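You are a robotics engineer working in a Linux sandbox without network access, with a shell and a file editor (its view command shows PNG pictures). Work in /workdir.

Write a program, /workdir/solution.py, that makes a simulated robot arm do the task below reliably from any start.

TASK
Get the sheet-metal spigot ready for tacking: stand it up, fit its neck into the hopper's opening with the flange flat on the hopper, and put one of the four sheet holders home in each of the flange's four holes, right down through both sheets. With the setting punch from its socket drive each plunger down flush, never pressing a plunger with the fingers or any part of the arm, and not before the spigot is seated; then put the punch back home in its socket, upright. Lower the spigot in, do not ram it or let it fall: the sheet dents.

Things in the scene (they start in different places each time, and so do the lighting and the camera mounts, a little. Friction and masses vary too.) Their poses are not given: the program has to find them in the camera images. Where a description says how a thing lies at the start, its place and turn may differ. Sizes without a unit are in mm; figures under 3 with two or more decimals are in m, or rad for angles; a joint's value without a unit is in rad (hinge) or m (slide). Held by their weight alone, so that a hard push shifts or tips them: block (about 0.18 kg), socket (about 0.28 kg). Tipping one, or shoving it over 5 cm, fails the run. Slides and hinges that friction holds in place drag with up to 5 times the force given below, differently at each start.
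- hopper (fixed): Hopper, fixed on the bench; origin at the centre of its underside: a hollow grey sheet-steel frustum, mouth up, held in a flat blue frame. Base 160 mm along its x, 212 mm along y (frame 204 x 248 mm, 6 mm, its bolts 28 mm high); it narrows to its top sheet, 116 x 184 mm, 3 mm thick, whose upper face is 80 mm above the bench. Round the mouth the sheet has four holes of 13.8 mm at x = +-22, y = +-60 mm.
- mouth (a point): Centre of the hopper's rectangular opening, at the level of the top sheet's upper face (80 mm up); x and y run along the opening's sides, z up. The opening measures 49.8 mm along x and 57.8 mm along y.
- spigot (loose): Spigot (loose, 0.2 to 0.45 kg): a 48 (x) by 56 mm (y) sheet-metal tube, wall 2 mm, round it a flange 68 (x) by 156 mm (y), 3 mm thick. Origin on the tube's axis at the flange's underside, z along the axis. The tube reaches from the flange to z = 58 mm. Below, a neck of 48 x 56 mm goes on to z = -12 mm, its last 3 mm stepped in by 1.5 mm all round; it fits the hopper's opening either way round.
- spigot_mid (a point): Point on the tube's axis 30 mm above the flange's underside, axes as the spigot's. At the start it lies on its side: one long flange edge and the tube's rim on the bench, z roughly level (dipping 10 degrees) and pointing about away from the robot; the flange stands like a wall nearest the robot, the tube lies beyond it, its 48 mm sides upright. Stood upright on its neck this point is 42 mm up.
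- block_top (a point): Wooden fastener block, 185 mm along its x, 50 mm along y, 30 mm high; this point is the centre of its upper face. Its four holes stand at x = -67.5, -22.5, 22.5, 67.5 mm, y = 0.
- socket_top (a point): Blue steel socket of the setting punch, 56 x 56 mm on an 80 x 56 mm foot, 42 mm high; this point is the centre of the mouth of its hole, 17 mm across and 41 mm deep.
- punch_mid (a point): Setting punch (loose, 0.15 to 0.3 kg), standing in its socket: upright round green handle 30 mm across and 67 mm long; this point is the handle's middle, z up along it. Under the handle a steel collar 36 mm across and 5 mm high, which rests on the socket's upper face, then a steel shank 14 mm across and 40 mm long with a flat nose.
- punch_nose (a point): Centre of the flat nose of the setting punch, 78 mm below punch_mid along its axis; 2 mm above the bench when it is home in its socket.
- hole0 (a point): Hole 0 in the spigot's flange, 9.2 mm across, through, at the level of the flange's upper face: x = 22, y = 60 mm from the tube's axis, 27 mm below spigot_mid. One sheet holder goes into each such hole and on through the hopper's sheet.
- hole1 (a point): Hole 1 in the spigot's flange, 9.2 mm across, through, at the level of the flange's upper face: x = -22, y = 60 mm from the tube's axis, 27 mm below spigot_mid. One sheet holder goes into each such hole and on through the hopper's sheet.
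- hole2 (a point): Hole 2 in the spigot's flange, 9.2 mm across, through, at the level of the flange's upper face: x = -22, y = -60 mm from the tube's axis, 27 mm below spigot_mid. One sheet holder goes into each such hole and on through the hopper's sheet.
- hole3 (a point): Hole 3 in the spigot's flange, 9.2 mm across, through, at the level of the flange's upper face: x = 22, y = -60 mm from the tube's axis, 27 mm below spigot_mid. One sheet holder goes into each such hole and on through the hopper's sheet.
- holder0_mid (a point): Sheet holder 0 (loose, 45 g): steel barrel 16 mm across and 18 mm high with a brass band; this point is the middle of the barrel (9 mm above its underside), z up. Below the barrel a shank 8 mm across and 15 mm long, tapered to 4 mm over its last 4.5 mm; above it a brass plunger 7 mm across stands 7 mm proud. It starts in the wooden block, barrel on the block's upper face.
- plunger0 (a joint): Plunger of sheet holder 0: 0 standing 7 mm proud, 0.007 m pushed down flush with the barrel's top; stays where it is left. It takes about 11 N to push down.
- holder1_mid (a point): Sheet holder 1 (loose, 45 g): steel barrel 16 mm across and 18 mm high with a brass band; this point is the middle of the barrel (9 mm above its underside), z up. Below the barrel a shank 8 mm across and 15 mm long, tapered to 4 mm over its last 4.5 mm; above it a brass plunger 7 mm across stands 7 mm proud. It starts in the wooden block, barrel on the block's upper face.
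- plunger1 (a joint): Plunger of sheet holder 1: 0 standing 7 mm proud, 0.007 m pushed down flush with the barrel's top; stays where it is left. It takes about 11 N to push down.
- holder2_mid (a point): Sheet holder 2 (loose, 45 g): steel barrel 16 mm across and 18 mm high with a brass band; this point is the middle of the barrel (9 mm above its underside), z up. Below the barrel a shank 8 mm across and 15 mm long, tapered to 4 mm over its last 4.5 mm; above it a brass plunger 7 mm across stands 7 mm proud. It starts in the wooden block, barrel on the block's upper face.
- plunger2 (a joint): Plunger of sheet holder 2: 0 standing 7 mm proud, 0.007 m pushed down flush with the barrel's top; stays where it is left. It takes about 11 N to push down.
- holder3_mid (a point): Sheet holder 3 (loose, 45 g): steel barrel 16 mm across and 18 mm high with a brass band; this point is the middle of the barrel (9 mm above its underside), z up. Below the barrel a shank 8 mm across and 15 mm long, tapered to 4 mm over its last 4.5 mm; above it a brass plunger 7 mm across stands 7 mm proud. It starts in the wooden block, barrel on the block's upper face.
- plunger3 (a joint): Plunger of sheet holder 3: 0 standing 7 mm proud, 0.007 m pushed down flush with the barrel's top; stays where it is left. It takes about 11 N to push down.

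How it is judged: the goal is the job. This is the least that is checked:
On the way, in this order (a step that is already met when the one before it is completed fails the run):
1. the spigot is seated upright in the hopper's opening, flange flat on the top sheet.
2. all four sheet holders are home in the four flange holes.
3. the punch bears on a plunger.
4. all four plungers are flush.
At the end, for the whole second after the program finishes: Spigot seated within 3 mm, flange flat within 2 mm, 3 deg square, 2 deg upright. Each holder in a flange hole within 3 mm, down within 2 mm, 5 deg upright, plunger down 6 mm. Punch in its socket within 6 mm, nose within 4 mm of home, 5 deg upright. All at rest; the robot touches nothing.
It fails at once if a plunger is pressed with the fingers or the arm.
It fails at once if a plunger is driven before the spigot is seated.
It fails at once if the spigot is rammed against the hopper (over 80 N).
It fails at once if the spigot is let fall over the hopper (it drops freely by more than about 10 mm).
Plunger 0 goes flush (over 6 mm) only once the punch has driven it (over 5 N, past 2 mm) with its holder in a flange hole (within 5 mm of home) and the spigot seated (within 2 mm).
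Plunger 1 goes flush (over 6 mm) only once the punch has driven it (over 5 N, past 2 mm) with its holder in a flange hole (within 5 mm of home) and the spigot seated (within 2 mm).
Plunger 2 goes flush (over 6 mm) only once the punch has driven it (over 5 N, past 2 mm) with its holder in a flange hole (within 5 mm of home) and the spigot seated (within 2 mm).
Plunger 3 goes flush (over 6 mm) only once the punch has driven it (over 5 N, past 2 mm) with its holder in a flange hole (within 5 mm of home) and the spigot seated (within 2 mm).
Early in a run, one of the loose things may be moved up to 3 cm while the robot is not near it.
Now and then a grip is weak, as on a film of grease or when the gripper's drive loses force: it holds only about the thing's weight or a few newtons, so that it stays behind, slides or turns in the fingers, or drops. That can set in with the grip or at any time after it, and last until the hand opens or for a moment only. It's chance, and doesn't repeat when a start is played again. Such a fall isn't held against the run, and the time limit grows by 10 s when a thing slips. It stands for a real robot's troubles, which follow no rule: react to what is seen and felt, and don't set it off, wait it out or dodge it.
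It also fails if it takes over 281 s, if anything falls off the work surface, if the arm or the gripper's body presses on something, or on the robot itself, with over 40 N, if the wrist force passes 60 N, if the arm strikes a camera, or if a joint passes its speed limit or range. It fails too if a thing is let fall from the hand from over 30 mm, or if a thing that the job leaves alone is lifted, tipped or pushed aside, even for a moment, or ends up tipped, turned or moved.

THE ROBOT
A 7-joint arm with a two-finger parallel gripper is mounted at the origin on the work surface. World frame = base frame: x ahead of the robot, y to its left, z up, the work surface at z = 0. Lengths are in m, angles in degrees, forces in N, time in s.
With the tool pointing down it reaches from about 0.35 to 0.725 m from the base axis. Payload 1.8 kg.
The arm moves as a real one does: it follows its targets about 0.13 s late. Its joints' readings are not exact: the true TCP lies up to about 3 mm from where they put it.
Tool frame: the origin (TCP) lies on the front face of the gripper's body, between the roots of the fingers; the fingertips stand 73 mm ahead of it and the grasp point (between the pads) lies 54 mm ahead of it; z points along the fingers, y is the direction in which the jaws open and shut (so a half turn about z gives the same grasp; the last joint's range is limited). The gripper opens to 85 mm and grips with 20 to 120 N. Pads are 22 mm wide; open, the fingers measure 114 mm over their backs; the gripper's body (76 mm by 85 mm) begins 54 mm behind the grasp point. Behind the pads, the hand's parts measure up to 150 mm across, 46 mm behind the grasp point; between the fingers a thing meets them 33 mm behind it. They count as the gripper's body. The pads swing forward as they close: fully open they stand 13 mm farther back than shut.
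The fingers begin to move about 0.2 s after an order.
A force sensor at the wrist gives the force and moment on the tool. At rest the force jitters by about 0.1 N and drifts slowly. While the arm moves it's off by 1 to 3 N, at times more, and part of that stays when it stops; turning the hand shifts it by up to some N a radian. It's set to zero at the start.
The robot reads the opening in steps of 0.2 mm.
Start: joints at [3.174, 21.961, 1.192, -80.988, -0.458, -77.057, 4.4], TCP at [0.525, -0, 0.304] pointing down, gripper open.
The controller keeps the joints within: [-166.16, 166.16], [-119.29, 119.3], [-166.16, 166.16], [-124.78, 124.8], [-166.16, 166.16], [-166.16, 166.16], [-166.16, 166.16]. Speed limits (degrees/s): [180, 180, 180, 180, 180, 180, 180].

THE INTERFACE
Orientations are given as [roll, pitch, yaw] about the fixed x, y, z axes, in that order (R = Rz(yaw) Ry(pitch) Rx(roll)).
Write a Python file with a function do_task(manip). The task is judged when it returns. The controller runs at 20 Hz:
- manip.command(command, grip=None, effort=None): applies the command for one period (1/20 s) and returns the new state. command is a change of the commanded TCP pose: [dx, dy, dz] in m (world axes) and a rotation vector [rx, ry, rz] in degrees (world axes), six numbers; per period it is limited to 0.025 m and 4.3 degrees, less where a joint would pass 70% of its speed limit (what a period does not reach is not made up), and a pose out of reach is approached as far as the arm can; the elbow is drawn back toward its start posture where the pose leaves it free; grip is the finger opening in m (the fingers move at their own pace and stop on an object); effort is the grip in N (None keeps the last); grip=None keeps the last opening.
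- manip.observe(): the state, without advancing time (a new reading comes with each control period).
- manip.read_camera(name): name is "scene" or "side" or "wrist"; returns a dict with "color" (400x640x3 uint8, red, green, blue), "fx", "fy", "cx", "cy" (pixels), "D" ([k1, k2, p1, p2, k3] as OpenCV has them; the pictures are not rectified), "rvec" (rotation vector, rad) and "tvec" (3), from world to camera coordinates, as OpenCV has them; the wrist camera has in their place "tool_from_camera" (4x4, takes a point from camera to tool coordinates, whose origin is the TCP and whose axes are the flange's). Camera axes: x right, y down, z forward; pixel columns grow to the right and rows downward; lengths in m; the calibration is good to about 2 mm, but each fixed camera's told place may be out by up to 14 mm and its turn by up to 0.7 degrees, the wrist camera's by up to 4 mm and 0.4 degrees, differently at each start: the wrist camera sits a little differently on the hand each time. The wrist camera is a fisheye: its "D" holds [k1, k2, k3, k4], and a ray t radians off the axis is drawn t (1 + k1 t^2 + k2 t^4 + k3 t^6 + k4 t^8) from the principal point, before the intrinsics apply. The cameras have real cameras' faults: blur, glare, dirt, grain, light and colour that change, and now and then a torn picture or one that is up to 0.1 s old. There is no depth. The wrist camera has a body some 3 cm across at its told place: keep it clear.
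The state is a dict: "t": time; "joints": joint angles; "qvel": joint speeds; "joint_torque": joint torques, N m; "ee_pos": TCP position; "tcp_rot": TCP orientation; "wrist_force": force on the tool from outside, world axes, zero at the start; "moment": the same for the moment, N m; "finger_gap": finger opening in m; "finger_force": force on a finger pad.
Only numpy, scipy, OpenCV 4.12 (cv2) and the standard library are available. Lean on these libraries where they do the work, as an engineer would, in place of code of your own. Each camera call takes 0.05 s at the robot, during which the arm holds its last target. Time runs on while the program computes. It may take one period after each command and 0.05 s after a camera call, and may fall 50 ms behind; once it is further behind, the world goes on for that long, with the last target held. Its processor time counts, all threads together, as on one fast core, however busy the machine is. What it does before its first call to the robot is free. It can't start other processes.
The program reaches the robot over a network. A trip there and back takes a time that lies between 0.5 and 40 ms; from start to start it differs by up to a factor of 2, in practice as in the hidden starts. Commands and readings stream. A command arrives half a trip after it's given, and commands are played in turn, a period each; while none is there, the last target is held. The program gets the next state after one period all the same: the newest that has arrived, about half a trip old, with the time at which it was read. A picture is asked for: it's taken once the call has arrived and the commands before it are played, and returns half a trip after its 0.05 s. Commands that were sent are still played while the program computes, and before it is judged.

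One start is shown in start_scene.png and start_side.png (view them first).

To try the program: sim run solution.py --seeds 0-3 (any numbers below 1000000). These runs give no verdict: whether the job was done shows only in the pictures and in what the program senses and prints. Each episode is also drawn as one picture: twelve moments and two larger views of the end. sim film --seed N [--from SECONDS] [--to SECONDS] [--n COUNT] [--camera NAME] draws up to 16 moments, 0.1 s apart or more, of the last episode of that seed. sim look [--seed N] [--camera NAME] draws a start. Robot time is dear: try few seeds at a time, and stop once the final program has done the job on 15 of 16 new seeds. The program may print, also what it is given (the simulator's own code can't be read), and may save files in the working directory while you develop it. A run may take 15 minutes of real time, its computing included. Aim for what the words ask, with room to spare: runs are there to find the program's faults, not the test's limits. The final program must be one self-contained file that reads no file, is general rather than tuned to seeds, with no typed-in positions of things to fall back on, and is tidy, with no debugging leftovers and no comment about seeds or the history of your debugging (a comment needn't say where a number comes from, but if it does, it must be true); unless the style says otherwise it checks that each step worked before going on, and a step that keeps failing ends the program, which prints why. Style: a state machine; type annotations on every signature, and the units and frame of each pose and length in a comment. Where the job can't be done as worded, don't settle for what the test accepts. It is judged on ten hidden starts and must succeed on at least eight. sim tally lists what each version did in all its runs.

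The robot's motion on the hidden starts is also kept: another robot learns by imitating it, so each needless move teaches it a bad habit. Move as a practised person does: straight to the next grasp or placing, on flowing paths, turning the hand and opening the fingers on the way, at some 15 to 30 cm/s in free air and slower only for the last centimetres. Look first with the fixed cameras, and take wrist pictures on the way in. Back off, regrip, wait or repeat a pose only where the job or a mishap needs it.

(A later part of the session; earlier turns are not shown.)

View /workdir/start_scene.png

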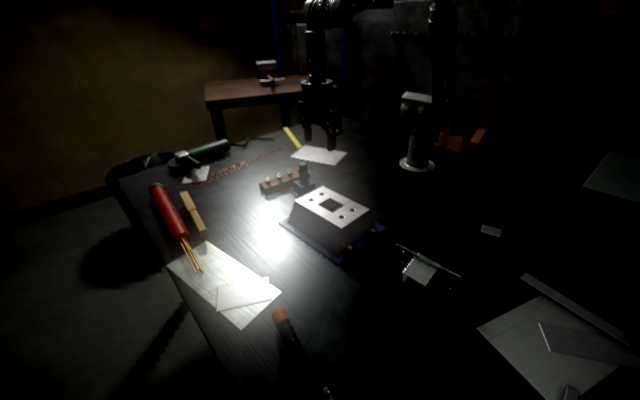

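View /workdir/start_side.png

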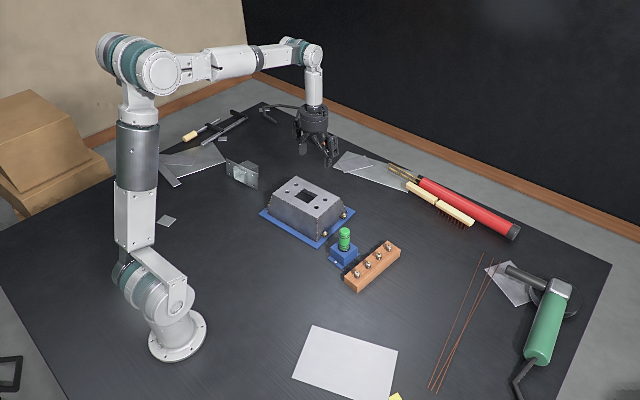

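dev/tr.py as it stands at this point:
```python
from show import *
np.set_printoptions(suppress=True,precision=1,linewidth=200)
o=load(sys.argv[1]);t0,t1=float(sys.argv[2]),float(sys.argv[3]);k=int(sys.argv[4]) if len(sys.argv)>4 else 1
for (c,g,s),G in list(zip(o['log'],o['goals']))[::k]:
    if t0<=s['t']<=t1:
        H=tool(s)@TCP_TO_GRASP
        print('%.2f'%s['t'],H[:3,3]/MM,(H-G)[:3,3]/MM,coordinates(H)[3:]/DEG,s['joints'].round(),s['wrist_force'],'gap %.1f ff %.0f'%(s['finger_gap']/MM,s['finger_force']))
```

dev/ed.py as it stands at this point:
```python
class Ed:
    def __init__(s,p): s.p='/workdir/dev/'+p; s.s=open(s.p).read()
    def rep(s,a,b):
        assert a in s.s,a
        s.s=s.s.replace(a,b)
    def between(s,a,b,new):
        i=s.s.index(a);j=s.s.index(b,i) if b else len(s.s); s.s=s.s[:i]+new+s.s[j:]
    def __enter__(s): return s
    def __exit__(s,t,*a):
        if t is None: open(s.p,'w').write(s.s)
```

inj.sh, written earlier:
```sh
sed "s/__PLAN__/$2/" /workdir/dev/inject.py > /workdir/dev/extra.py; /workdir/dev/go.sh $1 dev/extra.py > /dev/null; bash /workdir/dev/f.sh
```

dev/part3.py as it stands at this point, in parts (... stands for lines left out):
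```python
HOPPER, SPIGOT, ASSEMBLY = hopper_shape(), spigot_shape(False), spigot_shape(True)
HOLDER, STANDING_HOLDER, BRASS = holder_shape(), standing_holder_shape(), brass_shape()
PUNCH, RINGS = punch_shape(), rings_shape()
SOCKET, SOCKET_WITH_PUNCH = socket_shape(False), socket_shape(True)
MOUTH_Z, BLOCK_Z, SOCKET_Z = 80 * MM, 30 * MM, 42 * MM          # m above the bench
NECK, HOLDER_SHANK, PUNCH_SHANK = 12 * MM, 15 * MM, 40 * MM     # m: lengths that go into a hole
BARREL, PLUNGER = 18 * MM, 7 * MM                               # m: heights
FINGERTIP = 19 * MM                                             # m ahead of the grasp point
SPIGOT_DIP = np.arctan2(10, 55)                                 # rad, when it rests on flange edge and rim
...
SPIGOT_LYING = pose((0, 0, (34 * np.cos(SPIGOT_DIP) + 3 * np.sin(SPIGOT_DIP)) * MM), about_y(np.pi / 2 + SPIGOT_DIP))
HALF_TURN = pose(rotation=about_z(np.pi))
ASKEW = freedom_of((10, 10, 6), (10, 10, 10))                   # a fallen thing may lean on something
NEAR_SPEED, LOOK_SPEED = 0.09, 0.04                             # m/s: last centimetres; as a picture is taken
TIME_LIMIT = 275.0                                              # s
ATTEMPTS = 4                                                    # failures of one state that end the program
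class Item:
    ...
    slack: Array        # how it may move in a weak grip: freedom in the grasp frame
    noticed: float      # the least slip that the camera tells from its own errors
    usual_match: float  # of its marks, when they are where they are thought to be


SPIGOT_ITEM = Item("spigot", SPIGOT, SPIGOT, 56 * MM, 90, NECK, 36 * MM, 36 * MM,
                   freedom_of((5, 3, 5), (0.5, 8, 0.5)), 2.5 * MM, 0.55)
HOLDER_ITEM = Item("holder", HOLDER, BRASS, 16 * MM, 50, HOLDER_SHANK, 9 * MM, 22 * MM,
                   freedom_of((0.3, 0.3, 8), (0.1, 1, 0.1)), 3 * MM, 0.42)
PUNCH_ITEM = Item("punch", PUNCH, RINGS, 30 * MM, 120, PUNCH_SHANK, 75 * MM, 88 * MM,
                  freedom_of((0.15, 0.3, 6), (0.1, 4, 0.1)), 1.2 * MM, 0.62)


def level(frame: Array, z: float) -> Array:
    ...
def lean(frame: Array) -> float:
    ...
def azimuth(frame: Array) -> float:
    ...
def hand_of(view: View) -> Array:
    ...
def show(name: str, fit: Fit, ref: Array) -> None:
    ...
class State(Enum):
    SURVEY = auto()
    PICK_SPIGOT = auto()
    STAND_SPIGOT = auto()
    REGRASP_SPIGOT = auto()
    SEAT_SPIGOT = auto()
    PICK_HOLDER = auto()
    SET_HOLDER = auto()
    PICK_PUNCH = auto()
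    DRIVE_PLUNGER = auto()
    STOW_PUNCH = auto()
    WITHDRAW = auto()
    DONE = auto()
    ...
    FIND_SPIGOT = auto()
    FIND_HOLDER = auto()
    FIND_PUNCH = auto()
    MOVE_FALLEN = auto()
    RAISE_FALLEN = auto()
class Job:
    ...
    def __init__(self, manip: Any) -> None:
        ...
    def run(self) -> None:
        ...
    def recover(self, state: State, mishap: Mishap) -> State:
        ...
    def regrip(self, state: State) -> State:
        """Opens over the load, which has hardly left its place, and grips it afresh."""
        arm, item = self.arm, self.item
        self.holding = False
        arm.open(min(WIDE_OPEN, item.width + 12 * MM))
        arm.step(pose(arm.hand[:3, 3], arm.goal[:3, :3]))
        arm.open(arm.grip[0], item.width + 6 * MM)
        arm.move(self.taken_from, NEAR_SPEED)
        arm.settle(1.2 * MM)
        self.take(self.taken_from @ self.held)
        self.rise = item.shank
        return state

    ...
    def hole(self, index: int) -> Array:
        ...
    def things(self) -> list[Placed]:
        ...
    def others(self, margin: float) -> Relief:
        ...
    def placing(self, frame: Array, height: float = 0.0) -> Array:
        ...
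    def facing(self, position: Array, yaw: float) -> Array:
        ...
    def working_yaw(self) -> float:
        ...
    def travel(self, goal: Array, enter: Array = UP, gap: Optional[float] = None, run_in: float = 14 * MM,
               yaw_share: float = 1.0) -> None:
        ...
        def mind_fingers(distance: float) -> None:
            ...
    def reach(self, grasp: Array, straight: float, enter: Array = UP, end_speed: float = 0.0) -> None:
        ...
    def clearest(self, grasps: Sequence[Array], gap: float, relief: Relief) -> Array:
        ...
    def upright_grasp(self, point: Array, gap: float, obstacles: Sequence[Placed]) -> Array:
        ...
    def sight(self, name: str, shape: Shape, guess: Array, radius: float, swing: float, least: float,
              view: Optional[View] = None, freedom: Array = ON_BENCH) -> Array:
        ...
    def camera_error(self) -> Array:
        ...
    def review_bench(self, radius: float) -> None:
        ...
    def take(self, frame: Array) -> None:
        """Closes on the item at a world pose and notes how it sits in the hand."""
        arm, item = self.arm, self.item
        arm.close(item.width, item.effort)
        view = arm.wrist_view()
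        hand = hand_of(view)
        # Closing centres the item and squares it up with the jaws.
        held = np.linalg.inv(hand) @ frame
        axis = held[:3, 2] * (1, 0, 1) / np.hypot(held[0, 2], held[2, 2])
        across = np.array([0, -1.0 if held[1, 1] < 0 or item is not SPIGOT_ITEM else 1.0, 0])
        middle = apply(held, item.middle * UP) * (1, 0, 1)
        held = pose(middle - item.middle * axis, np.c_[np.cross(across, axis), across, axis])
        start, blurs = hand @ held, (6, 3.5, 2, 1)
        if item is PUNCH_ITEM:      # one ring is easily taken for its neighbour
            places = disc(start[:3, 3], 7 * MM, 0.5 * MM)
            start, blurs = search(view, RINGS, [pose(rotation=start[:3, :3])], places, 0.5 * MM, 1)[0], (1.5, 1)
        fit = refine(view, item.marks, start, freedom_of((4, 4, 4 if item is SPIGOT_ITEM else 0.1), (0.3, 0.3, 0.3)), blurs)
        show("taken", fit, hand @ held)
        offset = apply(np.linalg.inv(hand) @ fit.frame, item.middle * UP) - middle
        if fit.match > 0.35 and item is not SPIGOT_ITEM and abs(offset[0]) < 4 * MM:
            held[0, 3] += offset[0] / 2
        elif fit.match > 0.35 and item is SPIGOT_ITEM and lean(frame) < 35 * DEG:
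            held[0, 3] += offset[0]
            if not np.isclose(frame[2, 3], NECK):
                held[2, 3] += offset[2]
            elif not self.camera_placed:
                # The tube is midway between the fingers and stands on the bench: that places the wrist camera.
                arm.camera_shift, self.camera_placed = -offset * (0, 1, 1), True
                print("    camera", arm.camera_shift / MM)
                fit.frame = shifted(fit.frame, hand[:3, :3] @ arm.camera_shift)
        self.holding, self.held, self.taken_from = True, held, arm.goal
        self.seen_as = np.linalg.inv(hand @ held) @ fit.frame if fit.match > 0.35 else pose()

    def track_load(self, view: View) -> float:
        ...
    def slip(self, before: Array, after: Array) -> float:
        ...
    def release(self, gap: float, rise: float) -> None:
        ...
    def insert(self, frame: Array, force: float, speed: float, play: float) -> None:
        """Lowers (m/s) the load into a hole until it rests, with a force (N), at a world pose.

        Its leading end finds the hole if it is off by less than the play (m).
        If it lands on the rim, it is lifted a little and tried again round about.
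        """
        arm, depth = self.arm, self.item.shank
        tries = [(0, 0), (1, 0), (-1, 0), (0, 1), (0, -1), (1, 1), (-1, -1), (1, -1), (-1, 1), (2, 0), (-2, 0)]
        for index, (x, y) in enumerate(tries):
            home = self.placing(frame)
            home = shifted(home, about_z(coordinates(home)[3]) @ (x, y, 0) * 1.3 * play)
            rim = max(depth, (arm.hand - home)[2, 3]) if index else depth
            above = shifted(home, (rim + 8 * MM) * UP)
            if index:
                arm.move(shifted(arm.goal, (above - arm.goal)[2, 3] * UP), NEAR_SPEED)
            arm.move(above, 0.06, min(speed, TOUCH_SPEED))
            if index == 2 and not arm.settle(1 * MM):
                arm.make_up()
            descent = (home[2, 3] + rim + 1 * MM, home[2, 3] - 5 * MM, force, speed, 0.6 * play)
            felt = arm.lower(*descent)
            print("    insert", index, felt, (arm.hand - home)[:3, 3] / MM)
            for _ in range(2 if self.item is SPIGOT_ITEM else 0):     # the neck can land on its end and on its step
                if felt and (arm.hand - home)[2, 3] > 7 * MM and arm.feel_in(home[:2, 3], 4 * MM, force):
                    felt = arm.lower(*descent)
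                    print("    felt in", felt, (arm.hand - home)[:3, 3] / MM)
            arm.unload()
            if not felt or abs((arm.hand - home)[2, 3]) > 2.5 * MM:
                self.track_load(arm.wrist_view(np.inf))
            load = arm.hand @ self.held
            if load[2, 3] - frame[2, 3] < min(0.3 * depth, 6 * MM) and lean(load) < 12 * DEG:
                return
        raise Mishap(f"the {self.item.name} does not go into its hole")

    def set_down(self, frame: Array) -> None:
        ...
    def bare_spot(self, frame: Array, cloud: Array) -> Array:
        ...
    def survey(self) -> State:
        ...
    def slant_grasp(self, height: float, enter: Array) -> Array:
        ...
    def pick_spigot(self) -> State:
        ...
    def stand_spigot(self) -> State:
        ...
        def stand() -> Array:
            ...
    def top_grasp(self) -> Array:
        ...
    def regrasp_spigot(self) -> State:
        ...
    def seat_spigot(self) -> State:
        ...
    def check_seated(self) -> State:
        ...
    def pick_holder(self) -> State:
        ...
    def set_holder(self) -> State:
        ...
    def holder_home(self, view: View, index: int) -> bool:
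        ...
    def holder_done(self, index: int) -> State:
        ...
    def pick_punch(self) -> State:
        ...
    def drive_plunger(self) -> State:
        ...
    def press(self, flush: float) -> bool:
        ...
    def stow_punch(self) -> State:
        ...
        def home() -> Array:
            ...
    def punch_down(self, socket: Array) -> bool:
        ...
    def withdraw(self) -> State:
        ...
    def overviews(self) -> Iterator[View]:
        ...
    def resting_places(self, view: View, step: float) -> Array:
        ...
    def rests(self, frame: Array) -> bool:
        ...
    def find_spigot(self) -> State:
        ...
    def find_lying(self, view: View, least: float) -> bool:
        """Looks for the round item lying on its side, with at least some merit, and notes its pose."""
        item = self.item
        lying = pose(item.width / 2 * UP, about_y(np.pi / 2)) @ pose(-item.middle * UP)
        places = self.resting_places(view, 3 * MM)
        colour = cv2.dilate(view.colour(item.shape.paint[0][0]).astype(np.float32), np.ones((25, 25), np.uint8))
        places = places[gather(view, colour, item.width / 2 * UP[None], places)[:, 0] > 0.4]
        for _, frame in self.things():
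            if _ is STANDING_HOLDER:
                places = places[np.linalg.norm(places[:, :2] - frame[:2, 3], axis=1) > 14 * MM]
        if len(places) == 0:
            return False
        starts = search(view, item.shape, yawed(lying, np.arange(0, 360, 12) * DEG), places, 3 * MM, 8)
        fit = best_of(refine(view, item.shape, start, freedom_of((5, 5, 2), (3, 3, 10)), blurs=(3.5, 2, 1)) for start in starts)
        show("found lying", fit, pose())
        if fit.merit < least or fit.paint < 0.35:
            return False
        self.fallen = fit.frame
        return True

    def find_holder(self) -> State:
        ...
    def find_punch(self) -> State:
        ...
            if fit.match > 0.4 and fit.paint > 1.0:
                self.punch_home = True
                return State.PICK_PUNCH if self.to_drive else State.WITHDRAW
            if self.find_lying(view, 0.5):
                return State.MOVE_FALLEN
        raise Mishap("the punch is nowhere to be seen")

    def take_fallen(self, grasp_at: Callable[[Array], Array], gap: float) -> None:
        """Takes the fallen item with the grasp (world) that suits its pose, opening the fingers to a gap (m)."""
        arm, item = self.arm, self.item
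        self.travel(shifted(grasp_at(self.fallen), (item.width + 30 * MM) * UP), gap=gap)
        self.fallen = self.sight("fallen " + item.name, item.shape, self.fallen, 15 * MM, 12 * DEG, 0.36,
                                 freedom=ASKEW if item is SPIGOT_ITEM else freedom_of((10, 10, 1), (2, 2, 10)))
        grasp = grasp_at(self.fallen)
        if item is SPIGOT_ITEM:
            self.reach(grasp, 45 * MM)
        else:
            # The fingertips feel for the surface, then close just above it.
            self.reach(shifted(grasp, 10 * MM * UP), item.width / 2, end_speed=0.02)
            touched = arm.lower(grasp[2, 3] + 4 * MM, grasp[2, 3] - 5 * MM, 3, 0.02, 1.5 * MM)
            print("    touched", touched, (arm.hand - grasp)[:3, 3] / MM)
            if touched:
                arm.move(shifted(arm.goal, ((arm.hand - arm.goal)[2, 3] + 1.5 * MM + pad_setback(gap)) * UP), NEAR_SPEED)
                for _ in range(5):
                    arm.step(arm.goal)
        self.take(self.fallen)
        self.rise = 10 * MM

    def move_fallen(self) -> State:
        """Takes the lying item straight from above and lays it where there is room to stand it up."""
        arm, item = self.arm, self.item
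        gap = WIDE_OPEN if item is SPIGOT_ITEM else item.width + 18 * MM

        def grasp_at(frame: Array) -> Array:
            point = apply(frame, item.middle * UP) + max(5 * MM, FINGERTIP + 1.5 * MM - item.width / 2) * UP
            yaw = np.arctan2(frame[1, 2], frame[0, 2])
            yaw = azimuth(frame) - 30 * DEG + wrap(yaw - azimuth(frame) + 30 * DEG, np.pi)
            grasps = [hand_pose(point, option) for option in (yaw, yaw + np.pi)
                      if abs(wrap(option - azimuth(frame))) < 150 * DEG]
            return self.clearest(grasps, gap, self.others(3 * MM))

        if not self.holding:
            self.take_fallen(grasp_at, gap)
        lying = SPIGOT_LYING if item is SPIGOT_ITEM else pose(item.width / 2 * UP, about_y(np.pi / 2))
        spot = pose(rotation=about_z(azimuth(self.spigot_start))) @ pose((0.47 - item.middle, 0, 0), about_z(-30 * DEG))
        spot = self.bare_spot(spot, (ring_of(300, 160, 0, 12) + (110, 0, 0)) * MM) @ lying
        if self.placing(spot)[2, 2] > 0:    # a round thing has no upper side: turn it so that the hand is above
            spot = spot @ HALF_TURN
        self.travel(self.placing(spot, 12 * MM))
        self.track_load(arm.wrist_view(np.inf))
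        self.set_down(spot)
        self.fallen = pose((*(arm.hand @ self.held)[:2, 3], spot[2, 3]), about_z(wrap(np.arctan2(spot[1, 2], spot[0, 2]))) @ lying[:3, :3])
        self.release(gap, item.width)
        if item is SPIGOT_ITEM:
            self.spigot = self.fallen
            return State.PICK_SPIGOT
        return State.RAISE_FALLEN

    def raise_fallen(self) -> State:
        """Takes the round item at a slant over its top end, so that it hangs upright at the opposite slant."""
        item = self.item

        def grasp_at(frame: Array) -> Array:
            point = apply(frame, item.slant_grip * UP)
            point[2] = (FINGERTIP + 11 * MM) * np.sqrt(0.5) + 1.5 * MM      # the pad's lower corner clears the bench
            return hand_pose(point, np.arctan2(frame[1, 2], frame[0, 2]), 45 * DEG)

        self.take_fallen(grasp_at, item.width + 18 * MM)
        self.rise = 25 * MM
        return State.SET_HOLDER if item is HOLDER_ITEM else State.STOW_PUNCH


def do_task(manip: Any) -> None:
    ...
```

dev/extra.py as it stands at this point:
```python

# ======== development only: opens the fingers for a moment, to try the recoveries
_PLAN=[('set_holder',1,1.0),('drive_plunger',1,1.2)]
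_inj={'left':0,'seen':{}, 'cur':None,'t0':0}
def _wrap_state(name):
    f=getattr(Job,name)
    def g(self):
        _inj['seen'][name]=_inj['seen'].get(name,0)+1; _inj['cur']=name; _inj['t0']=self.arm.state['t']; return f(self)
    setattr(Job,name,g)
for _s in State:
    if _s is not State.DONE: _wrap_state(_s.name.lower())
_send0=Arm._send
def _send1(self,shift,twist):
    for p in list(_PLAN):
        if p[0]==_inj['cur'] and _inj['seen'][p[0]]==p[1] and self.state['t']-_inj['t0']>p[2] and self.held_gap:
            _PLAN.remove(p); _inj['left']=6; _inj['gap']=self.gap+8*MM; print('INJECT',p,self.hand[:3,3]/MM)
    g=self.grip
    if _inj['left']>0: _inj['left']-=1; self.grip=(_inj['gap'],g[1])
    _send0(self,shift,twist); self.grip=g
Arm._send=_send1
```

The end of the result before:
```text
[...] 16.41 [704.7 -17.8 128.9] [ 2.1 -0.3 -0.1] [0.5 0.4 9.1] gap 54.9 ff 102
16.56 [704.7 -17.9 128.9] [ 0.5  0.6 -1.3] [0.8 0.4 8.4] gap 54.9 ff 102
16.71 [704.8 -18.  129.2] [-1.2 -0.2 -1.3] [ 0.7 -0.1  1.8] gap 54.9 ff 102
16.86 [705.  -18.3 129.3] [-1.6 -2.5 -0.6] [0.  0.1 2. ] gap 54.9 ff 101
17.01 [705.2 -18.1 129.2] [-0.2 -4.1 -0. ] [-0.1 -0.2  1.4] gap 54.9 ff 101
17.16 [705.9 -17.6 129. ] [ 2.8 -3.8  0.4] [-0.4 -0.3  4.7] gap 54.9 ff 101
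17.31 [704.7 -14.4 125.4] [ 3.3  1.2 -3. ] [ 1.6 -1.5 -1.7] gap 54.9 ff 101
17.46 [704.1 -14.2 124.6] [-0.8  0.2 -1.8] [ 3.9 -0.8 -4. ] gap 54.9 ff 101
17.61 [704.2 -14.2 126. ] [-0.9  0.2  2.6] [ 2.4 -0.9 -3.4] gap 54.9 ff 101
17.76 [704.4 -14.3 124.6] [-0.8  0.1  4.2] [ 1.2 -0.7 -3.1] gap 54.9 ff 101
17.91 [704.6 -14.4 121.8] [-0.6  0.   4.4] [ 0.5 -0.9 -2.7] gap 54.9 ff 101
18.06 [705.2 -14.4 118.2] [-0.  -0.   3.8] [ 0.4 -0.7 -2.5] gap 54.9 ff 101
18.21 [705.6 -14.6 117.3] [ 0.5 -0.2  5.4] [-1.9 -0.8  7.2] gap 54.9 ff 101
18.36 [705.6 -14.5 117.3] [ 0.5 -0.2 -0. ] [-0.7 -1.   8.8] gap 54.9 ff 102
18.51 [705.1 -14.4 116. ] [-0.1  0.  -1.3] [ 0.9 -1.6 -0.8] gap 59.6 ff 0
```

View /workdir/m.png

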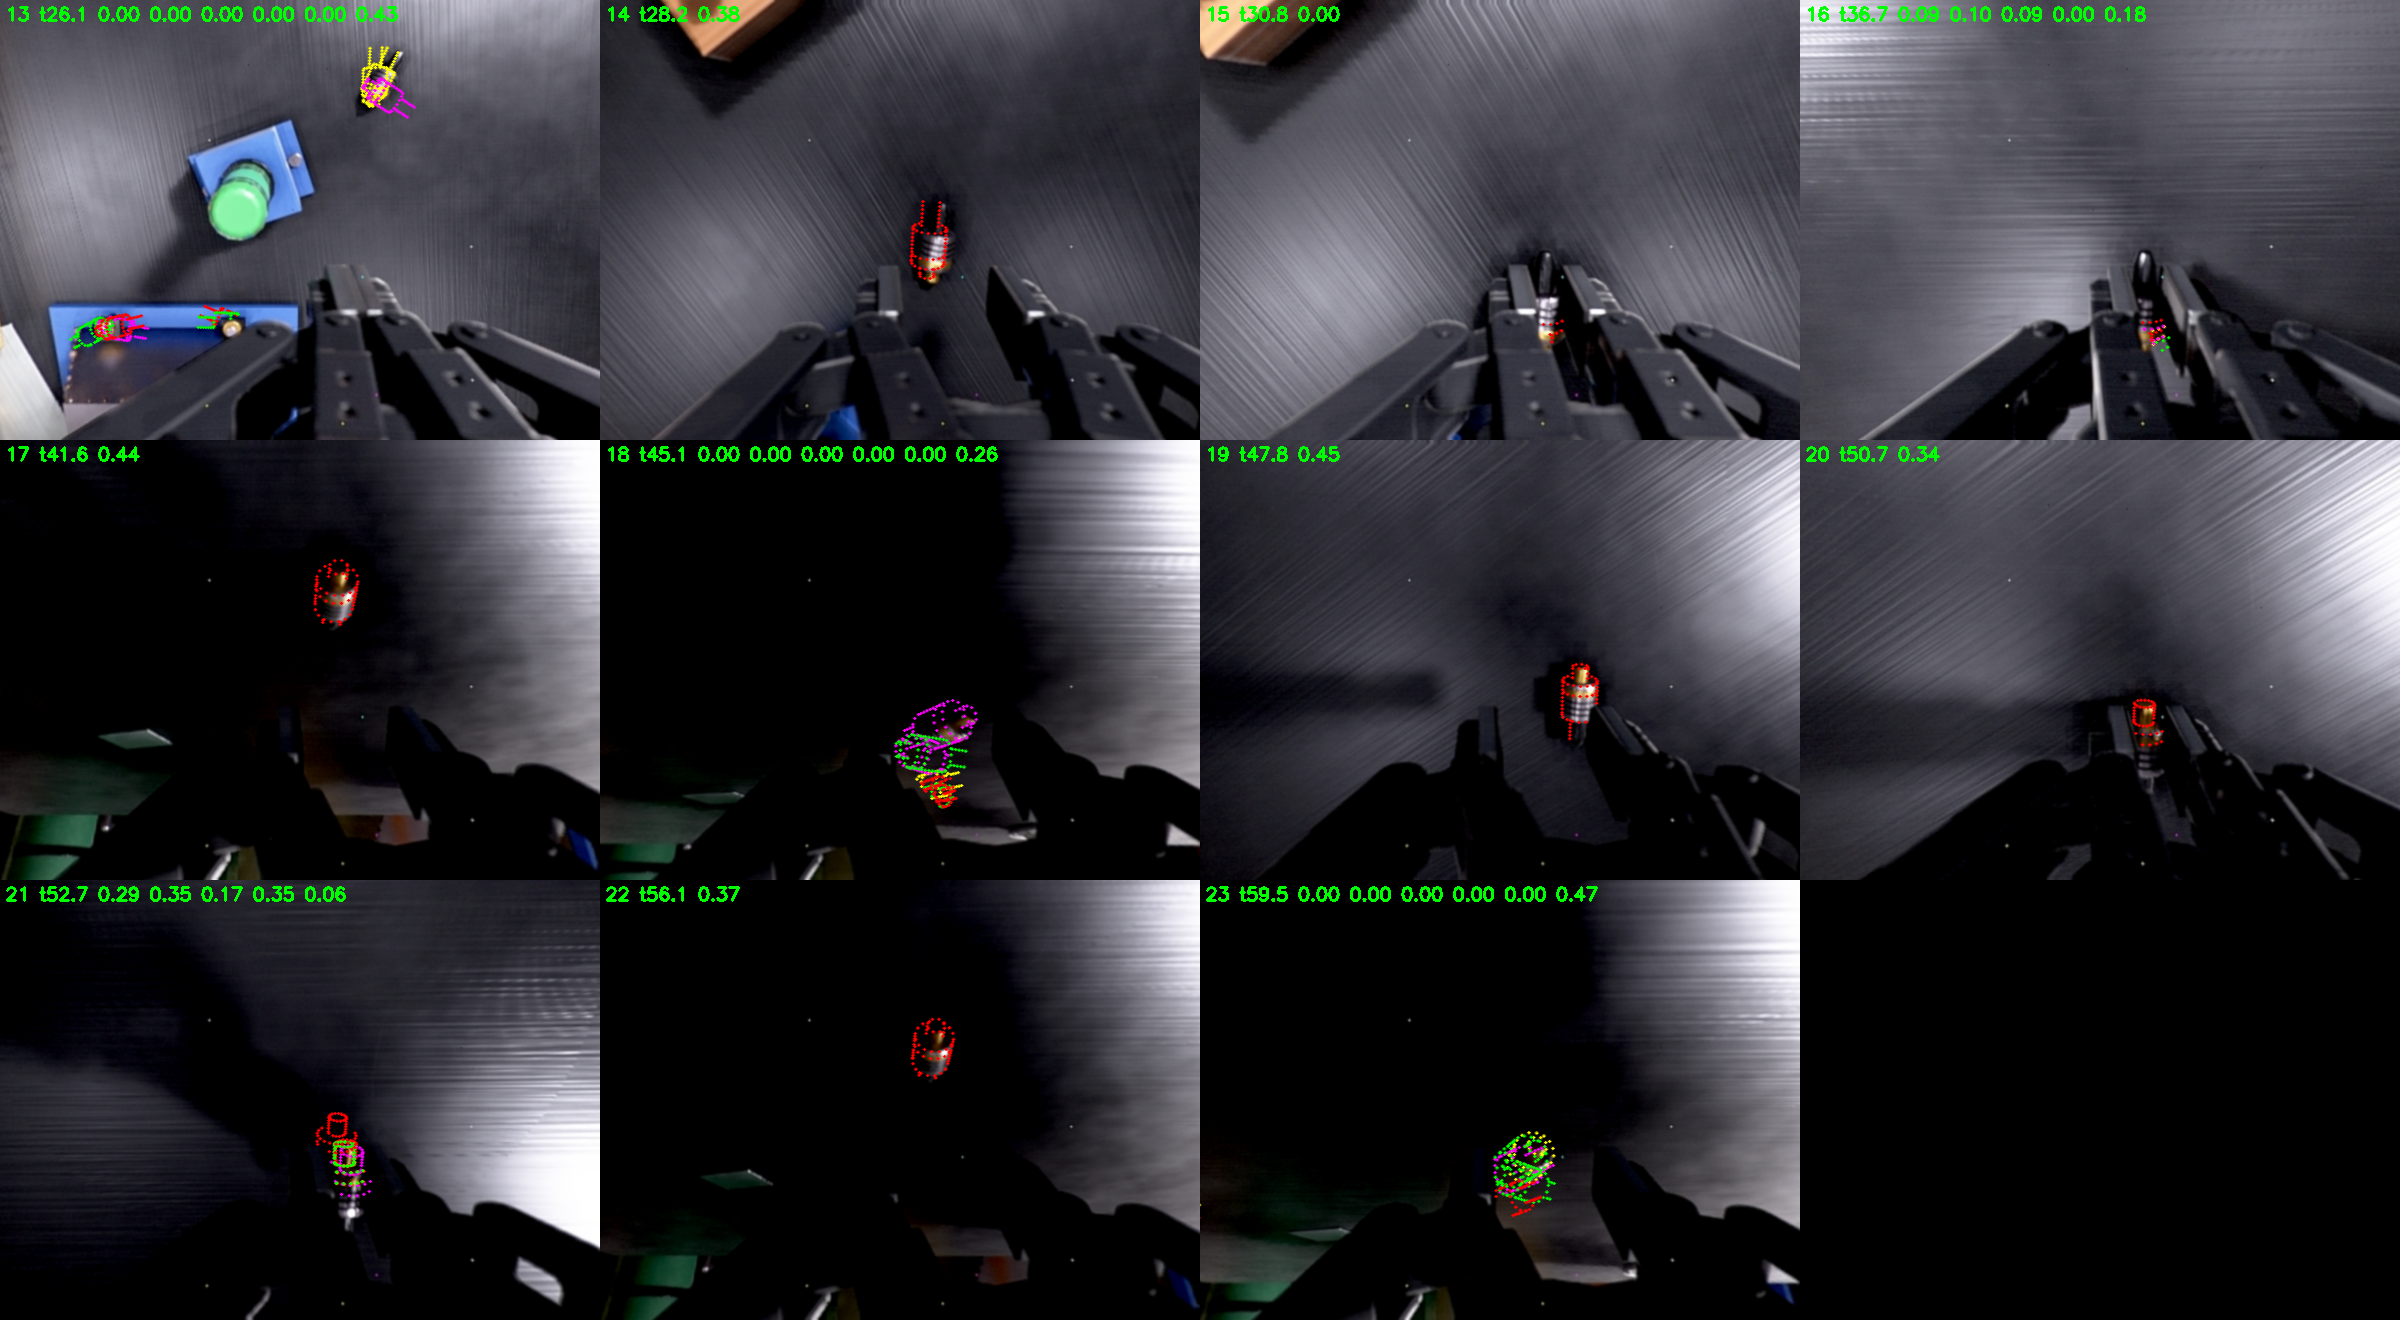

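```bash
cd /workdir; cat dev/part1.py dev/part2.py > dev/sway.py; cat >> dev/sway.py <<'E'

def do_task(m):
    np.set_printoptions(suppress=True,precision=1,linewidth=220)
    a=Arm(m); g=hand_pose((0.70,0.0,0.2),0); a.move(g,0.2)
    for k,kv in ((0,0),(0.3,0),(0.55,0),(0.3,0.03)):
        for sgn in (1,):
            g=shifted(g,(0,0.006*sgn,0)); tr=[]
            for i in range(50):
                e=(a.hand-g)[1,3]
                a.step(shifted(g,(0,(k*e-kv*a.velocity[1])*(i>5),0))); tr.append((a.hand-g)[1,3]/MM)
            print(k,kv,np.array(tr[3::2]))
E
sim run dev/sway.py --seeds 5; sim run dev/sway.py --seeds 1
```

```text
seed 5: ran (12.56 s)
  peaks (forces smoothed over 0.04 s; joint_speed as a share of its limit): {'wrist_N': 1.25, 'joint_speed': 0.25}
  printed:
    0 0 [-5.5 -0.8  3.8  1.3  0.2 -1.4 -0.8 -0.4  0.1 -0.  -0.   0.1  0.2  0.3  0.4  0.5  0.6  0.4  0.1  0.1 -0.  -0.  -0.  -0. ]
    0.3 0 [-4.  -0.7  2.7  1.9  1.2  0.1 -0.4 -0.2 -0.4 -0.4 -0.2 -0.2 -0.2 -0.2 -0.1 -0.2 -0.1 -0.1 -0.  -0.   0.   0.   0.   0.1]
    0.55 0 [-3.4  0.1  4.1  1.7  0.6 -0.1 -1.1 -0.3  0.2  0.2  0.1  0.1  0.1  0.1  0.1  0.1  0.1  0.1  0.1  0.1  0.1  0.1  0.1  0.1]
    0.3 0.03 [-3.5 -0.2  3.8  1.1 -0.1 -0.6 -1.6 -0.8 -0.4 -0.4 -0.4 -0.4 -0.4 -0.4 -0.4 -0.1 -0.   0.   0.3  0.3  0.3  0.3  0.3  0.2]
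seed 5 drawn, picture: /workdir/pics/film_43_5.png
1 run
seed 1: ran (12.56 s)
  peaks (forces smoothed over 0.04 s; joint_speed as a share of its limit): {'wrist_N': 1.25, 'joint_speed': 0.25}
  printed:
    0 0 [-6.2 -1.   3.5  1.6  0.4 -1.4 -1.  -0.4  0.1 -0.1 -0.   0.1  0.2  0.3  0.4  0.5  0.6  0.5  0.1  0.1 -0.  -0.  -0.  -0. ]
    0.3 0 [-4.5 -0.9  2.5  2.1  1.2  0.  -0.4 -0.3 -0.6 -0.5 -0.4 -0.3 -0.3 -0.3 -0.2 -0.3 -0.2 -0.2 -0.1 -0.1 -0.1 -0.1 -0.1 -0. ]
    0.55 0 [-3.4  0.6  4.9  1.6 -0.1 -0.8  0.2  0.2  0.3  0.7  0.6  0.5  0.6  0.5  0.5  0.5  0.5  0.5  0.5  0.5  0.5  0.5  0.3  0.1]
    0.3 0.03 [-5.  -1.5  1.7  1.6  0.8 -0.5 -1.2 -1.2 -1.3 -1.4 -1.1 -0.7 -0.5 -0.3 -0.2 -0.1  0.1  0.   0.1  0.   0.1  0.   0.1  0. ]
seed 1 drawn, picture: /workdir/pics/film_44_1.png
1 run
```

```bash
cd /workdir; python3 dev/tr.py 5a 13.5 15.6 2 | cut -c1-130;  python3 - <<'E'
import pickle,numpy as np
np.set_printoptions(suppress=True,precision=2,linewidth=220)
o=pickle.load(open('/workdir/dev/data/run_5a.pkl','rb'))
for c,g,s in o['log']:
    if 14.1<s['t']<15.5: print('%.2f'%s['t'],s['joints'][[0,2,4,6]],s['qvel'][[0,2,4]],np.array(c[:3])*1e3)
E
```

```text
13.57 [704.4 -16.8 163.4] [-0.2  1.2  2.7] [-7.4  0.   0. ] [ -4.  48.  14. -50. -11. -83.  14.] [-0.   0.2 -2.5] gap 54.9 ff 101
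13.67 [704.7 -18.3 161.9] [ 0.5 -1.7  7.4] [-7.5 -0.1 -0.1] [ -4.  48.  14. -50. -11. -83.  14.] [ 0.2 -0.4 -2.4] gap 54.9 ff 101
13.77 [704.4 -18.6 156.4] [ 0.4 -3.  10.2] [-7.6 -0.1  0. ] [ -4.  48.  14. -50. -10. -82.  14.] [ 0.4 -0.  -2.4] gap 54.9 ff 101
13.87 [703.9 -19.1 148.7] [-0.1 -3.5  7.1] [-7.7 -0.  -0. ] [ -4.  49.  14. -51. -10. -81.  14.] [ 0.1 -0.4 -2.7] gap 54.9 ff 101
14.11 [703.9 -15.6 140.8] [-0.1  0.2  0.7] [-7.5 -0.  -0. ] [ -4.  49.  13. -52. -10. -80.  14.] [ 0.1 -0.  -2.8] gap 54.9 ff 101
14.21 [704.1 -13.9 140.3] [-0.   2.2  1.9] [-7.4 -0.1  0. ] [ -4.  49.  13. -52. -10. -80.  14.] [ 0.4  0.3 -2.5] gap 54.9 ff 101
14.31 [704.3 -13.1 138.9] [0.  3.2 1.6] [-7.3 -0.1  0. ] [ -3.  49.  13. -52. -10. -80.  14.] [ 0.6  0.  -2.8] gap 54.9 ff 101
14.41 [704.2 -13.6 137.5] [-0.   2.7  0.8] [-7.4 -0.   0.1] [ -3.  49.  12. -52. -10. -80.  14.] [ 0.6  0.1 -2.8] gap 54.9 ff 101
14.51 [704.3 -16.  136.9] [0.1 0.3 1. ] [-7.5 -0.1 -0.1] [ -3.  49.  12. -52.  -9. -80.  14.] [ 0.4 -0.1 -2.7] gap 54.9 ff 101
14.61 [704.2 -17.5 136. ] [-0.  -1.2  0.8] [-7.6 -0.1 -0. ] [ -3.  49.  12. -52.  -9. -79.  14.] [ 0.4  0.2 -2.8] gap 54.9 ff 101
14.71 [704.2 -18.9 135.4] [-0.  -2.6  0.9] [-7.8 -0.1 -0. ] [ -4.  49.  12. -52.  -9. -79.  14.] [ 0.4  0.1 -2.5] gap 54.9 ff 101
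14.81 [704.2 -19.7 134.7] [-0.  -3.4  0.9] [-7.7 -0.1 -0.2] [ -3.  49.  12. -52.  -9. -79.  14.] [ 0.1 -0.8 -2.7] gap 54.9 ff 101
14.91 [704.1 -17.4 133.9] [-0.1 -1.1  0.8] [-7.7 -0.   0.1] [ -3.  49.  12. -52.  -9. -79.  14.] [ 0.2  0.  -3. ] gap 54.9 ff 101
15.01 [704.2 -15.9 133.2] [0.  0.3 0.8] [-7.5 -0.1 -0. ] [ -3.  49.  11. -52.  -9. -79.  14.] [ 0.4  0.1 -2.5] gap 54.9 ff 101
15.11 [704.2 -14.3 132.5] [0.  1.9 0.8] [-7.4 -0.   0. ] [ -3.  49.  11. -52.  -9. -79.  14.] [ 0.1  0.1 -3. ] gap 54.9 ff 101
15.21 [704.3 -13.4 131.8] [0.1 2.9 0.8] [-7.3 -0.1 -0. ] [ -3.  49.  11. -52.  -9. -79.  13.] [-0.1 -0.2 -2.8] gap 54.9 ff 101
15.31 [704.2 -13.4 131. ] [-0.   2.9  0.7] [-7.4 -0.   0.1] [ -3.  49.  11. -52.  -8. -79.  13.] [ 0.2  0.1 -3.2] gap 54.9 ff 101
15.41 [704.3 -15.7 130.5] [0.1 0.5 0.9] [-7.5 -0.1 -0.1] [ -3.  49.  11. -52.  -8. -79.  13.] [ 0.3 -0.3 -2.8] gap 54.9 ff 101
15.51 [704.2 -16.9 129.6] [ 0.  -0.7  2. ] [-7.6 -0.1 -0. ] [ -3.  50.  11. -52.  -8. -79.  13.] [ 0.2  0.1 -3.1] gap 54.9 ff 101
14.11 [-3.74 13.02 -9.95 14.12] [ 1.51 -0.84 -0.4 ] [ 0.04 -0.14 -0.61]
14.16 [-3.66 12.97 -9.9  14.1 ] [ 1.48 -1.12  2.1 ] [ 0.06 -0.18 -0.79]
14.21 [-3.58 12.89 -9.81 14.08] [ 1.7  -1.88  1.15] [ 0.06 -0.19 -0.85]
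14.26 [-3.49 12.8  -9.77 14.05] [ 1.73 -2.18  0.67] [ 0.05 -0.17 -0.75]
14.31 [-3.41 12.69 -9.71 14.02] [ 0.89 -1.59  3.09] [ 0.    0.   -0.35]
14.36 [-3.41 12.6  -9.47 13.99] [-0.16 -2.    2.86] [ 0.    0.   -0.35]
14.41 [-3.4  12.49 -9.51 13.96] [ 0.31 -2.48 -2.46] [ 0.    0.   -0.35]
14.46 [-3.4  12.36 -9.56 13.92] [-0.34 -2.46  0.37] [ 0.    0.   -0.35]
14.51 [-3.43 12.24 -9.47 13.89] [-0.78 -2.08  3.22] [ 0.    0.   -0.35]
14.56 [-3.47 12.14 -9.32 13.85] [-0.72 -1.94  2.33] [ 0.    0.   -0.35]
14.61 [-3.5  12.05 -9.26 13.82] [-0.43 -2.01  0.3 ] [ 0.    0.   -0.35]
14.66 [-3.51 11.95 -9.24 13.79] [-0.23 -1.94  1.13] [ 0.    0.   -0.35]
14.71 [-3.53 11.86 -9.14 13.75] [-0.24 -2.01  2.45] [ 0.    0.   -0.35]
14.76 [-3.53 11.76 -9.07 13.72] [ 0.9  -2.09 -1.1 ] [ 0.    0.   -0.35]
14.81 [-3.46 11.66 -9.14 13.69] [ 1.46 -1.84  1.07] [ 0.    0.   -0.35]
14.86 [-3.39 11.57 -8.95 13.66] [ 1.46 -1.54  4.39] [ 0.    0.   -0.35]
14.91 [-3.3  11.51 -8.79 13.63] [ 1.93 -1.36  2.03] [ 0.    0.   -0.35]
14.96 [-3.2  11.44 -8.75 13.6 ] [ 2.28 -1.52 -0.07] [ 0.    0.   -0.35]
15.01 [-3.09 11.35 -8.75 13.57] [ 2.03 -1.68  0.7 ] [ 0.    0.   -0.35]
15.06 [-2.99 11.27 -8.68 13.54] [ 1.77 -1.54  2.01] [ 0.    0.   -0.35]
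15.11 [-2.91 11.19 -8.59 13.51] [ 1.61 -1.71  1.07] [ 0.    0.   -0.35]
15.16 [-2.82 11.11 -8.56 13.49] [ 1.55 -1.55  0.35] [ 0.    0.   -0.35]
15.21 [-2.75 11.03 -8.52 13.46] [ 1.25 -1.05  1.17] [ 0.    0.   -0.35]
15.26 [-2.73 10.97 -8.35 13.43] [-0.3  -1.41  3.85] [ 0.    0.   -0.35]
15.31 [-2.73 10.9  -8.33 13.41] [ 0.27 -1.52 -2.68] [ 0.    0.   -0.35]
15.36 [-2.74 10.8  -8.42 13.38] [-0.34 -2.05 -0.5 ] [ 0.    0.   -0.35]
15.41 [-2.77 10.71 -8.38 13.36] [-0.74 -1.51  2.08] [ 0.    0.   -0.35]
15.46 [-2.82 10.64 -8.26 13.34] [-0.65 -1.14  2.5 ] [ 0.  0. -1.]
```

```bash
cd /workdir/dev && python3 - <<'E'
from ed import Ed
with Ed('part3.py') as e:
    e.rep("arm.feel_in(home[:2, 3], 4 * MM, force)","arm.feel_in(home[:2, 3], 6 * MM, 4.5)")
    e.rep("9 * MM, 22 * MM,","9 * MM, 19 * MM,")
    e.rep('''        fit = refine(view, item.marks, start, freedom_of((4, 4, 4 if item is SPIGOT_ITEM else 0.1), (0.3, 0.3, 0.3)), blurs)
''','''        in_hole = item is not SPIGOT_ITEM and lean(frame) < 35 * DEG
        fit = refine(view, item.marks, start, freedom_of((4, 4, 0.1 if in_hole else 4), (0.3, 0.3, 0.3)), blurs)
''')
    e.rep('''abs(offset[0]) < 4 * MM:
            held[0, 3] += offset[0] / 2''','''norm(offset) < 6 * MM:
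            held[:3, 3] += offset * (0.5, 0, 0.5)''')
    e.between("    def take_fallen(","    def move_fallen(",'''    def sight_fallen(self) -> None:
        """Takes a close look at the fallen item from above."""
        freedom = ASKEW if self.item is SPIGOT_ITEM else freedom_of((10, 10, 0.5), (2, 2, 10))
        self.fallen = self.sight("fallen " + self.item.name, self.item.shape, self.fallen, 20 * MM, 15 * DEG, 0.36,
                                 freedom=freedom)

    def take_fallen(self, grasp: Array, gap: float) -> None:
        """From above, takes the fallen item with a grasp (world); the fingers are open to a gap (m)."""
        arm, item = self.arm, self.item
        if item is SPIGOT_ITEM:
            self.reach(grasp, 45 * MM)
        else:
            # The fingertips feel for the surface, then close just above it.
            self.reach(shifted(grasp, 9 * MM * UP), item.width / 2, end_speed=0.02)
            touched = arm.lower(grasp[2, 3] + 3 * MM, grasp[2, 3] - 7 * MM, 3, 0.02, 2 * MM)
            print("    touched", touched, (arm.hand - grasp)[:3, 3] / MM)
            arm.unload()
            if touched:
                arm.move(shifted(arm.goal, (3 * MM + pad_setback(gap)) * UP), NEAR_SPEED)
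        self.take(self.fallen)
        self.rise = 10 * MM

''')
    e.rep('''            self.take_fallen(grasp_at, gap)
''','''            self.travel(shifted(grasp_at(self.fallen), (item.width + 30 * MM) * UP), gap=gap)
            self.sight_fallen()
            self.take_fallen(grasp_at(self.fallen), gap)
''')
    e.between("        item = self.item\n\n        def grasp_at(frame: Array) -> Array:\n            point = apply(frame, item.slant_grip","        self.rise = 25 * MM\n        return State.SET_HOLDER",'''        arm, item = self.arm, self.item
        arm.move(shifted(arm.goal, (item.width + 25 * MM) * UP), 0.15)
        self.sight_fallen()
        point = apply(self.fallen, item.slant_grip * UP)
        point[2] = FINGERTIP                # the pad's lower corner just clears the bench
        grasp = hand_pose(point, np.arctan2(self.fallen[1, 2], self.fallen[0, 2]), 45 * DEG)
        self.rise = 0.0
        self.travel(shifted(grasp, (item.width + 14 * MM) * UP), run_in=5 * MM)
        self.take_fallen(grasp, arm.grip[0])
''')
E
cd ..; bash dev/inj.sh 5 "('set_holder',1,1.0),('drive_plunger',1,1.2)" | tail -n +23 | grep -v "m0.00 n0"
```

```text
    21.2 SET_HOLDER
    INJECT ('set_holder', 1, 1.0) [ 422.57 -414.41  124.79]
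    SET_HOLDER: it slipped out of the fingers
    22.9 SET_HOLDER
    23.1 FIND_HOLDER
        found lying [ 510.  -303.4    8. ] [-48.5  80.2  48.5] m0.40 n64 p1.00
    23.4 MOVE_FALLEN
        fallen holder [-3.5  1.  -0. ] [ 0.2 -0.1 -9.2] m0.43 n70 p1.00
        touched True [ 0.01 -0.03 -4.4 ]
        load [ 0.  -0.1  0.2] [-0.  0. -0.] m0.17 n10 p0.83
        wide [-1.5 -0.1  3.6] [ 0.1  8.1 -0. ] m0.23 n11 p1.00
        set down True [400.91 223.63   7.92] [  19.   29.   18. -112.  -14.  -41. -134.]
    34.7 RAISE_FALLEN
        fallen holder [ 1.5  0.1 -0.1] [-0.  -0.3 -0.9] m0.42 n70 p1.00
        touched True [ 0.11 -0.34 -2.76]
        taken [-0.8  1.4 -3.2] [-0. -0. -0.] m0.15 n49 p0.00
    40.8 SET_HOLDER
        load [-1.1 -5.9 -5.9] [-0.2  0.  -0. ] m0.32 n46 p1.00
        wide [-0.8 -3.3 -0.2] [ 3.5 -0.5 -0. ] m0.51 n48 p1.00
        SLIP 3.962598974074775
        flange [-3.3 -0.2 -0.1] [-0.  -0.  -0.2] m0.67 n209 p0.00
        insert 0 True [ 0.02 -1.18 -1.64]
        home [-0.6 -1.1  0.1] [ 0. -0.  0.] m0.52 n60 p1.00
    47.6 PICK_HOLDER
        block [-0.2  0.6 -0.5] [ 0.  -0.  -0.9] m0.53 n273 p0.91
        taken [ 0.2  0.2 -0. ] [-0.  0.  0.] m0.55 n33 p1.00
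    52.4 SET_HOLDER
        flange [-2.1 -2.8  0. ] [0.  0.  0.2] m0.61 n121 p0.00
        insert 0 True [-0.02  0.2  -0.2 ]
        home [ 0.1  0.2 -1.1] [-0. -0.  0.] m0.52 n61 p1.00
    57.6 PICK_HOLDER
        block [-1.2  1.5 -0.6] [ 0.  -0.  -0.2] m0.69 n249 p0.89
        taken [ 0.2 -0.3 -0. ] [-0. -0.  0.] m0.56 n35 p1.00
    61.9 SET_HOLDER
        flange [-0.2 -0.  -0. ] [0.  0.  0.1] m0.54 n126 p0.00
        insert 0 True [-0.03 -0.01 -0.27]
        home [-0.4  0.6 -1.6] [-0. -0.  0.] m0.54 n60 p1.00
    66.8 PICK_HOLDER
        block [-1.4  2.4 -0.3] [ 0.  -0.   0.7] m0.75 n219 p0.94
        taken [0.3 0.1 0. ] [-0.  0.  0.] m0.53 n33 p1.00
    71.1 SET_HOLDER
        flange [ 1.5 -0.1 -1. ] [ 0.   0.1 -1. ] m0.54 n231 p0.00
        insert 0 True [-0.03 -0.24 -0.24]
        home [ 0.3 -0.7 -1.3] [-0.  0.  0.] m0.63 n60 p1.00
    76.3 PICK_PUNCH
        punch [-1.6 -1.7 -0.2] [ 0.   0.  -1.3] m0.57 n156 p1.61
        taken [ 0.2  1.4 -0. ] [0. 0. 0.] m0.77 n94 p1.59
    80.3 DRIVE_PLUNGER
    INJECT ('drive_plunger', 1, 1.2) [ 630.36 -214.74  188.76]
    DRIVE_PLUNGER: it slipped out of the fingers
    82.3 DRIVE_PLUNGER
    82.5 FIND_PUNCH
        in socket [ 5.   4.4 -0. ] [0.  0.  0.6] m0.41 n21 p0.00
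        found lying [ 691.6 -226.7   14.7] [-3.3 90.4  3.3] m0.35 n52 p1.00
    82.6 MOVE_FALLEN
        FELL BEHIND
        MAKE UP [ 3.72 -4.2  -3.18]
        fallen punch [3.4 5.2 0.1] [-0.1  1.7 -0.8] m0.25 n110 p0.00
        fallen punch [-25.5  17.4   0.1] [ 0.  -0.2 -3.5] m0.28 n65 p0.00
        fallen punch [-14.9   2.5   0. ] [ 0.1 -0.3  9.4] m0.25 n85 p0.00
    MOVE_FALLEN: the fallen punch is not seen where it should be
    93.4 MOVE_FALLEN
    93.8 FIND_PUNCH
        in socket [14.5 -3.3 -0. ] [-0.   0.  -7.3] m0.17 n21 p0.00
        found lying [ 767.  -427.9   15. ] [-65.1  74.1  63. ] m0.45 n81 p0.75
    93.9 MOVE_FALLEN
        FELL BEHIND
        MAKE UP [ 32.25 -26.34  18.18]
        fallen punch [14.9 12.6  0. ] [ 0.1 -0.   0.6] m0.42 n86 p0.75
    MOVE_FALLEN: the hand ran into something
    100.9 MOVE_FALLEN
    101.5 FIND_PUNCH
        found lying [ 726.5 -239.4   15.1] [ 48.9  83.3 -46.4] m0.30 n118 p0.75
    101.7 MOVE_FALLEN
        FELL BEHIND
        MAKE UP [ 20.18 -17.85  18.6 ]
        fallen punch [2.6 0.5 0.1] [-2.  -1.2  2.9] m0.25 n112 p0.75
        touched True [-13.81  18.43  -5.06]
    MOVE_FALLEN: the fingers closed to 0 mm instead of 30 mm
    109.2 MOVE_FALLEN
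    110.2 FIND_PUNCH
        found lying [ 795.1 -219.1   16.8] [ 73.2  64.6 -75.3] m0.44 n76 p0.48
    110.3 MOVE_FALLEN
        FELL BEHIND
        MAKE UP [ 20.61 -18.67  23.62]
        fallen punch [1.4 0.3 0. ] [ 0.7 -0.1 -0.1] m0.40 n78 p0.75
        touched False [-20.9   16.11  -9.29]
    MOVE_FALLEN: the fingers closed to 0 mm instead of 30 mm
    Giving up: MOVE_FALLEN failed 4 times, last because the fingers closed to 0 mm instead of 30 mm.
    REC r5b1460
seed 5 drawn, picture: /workdir/pics/film_45_5.png
1 run
```

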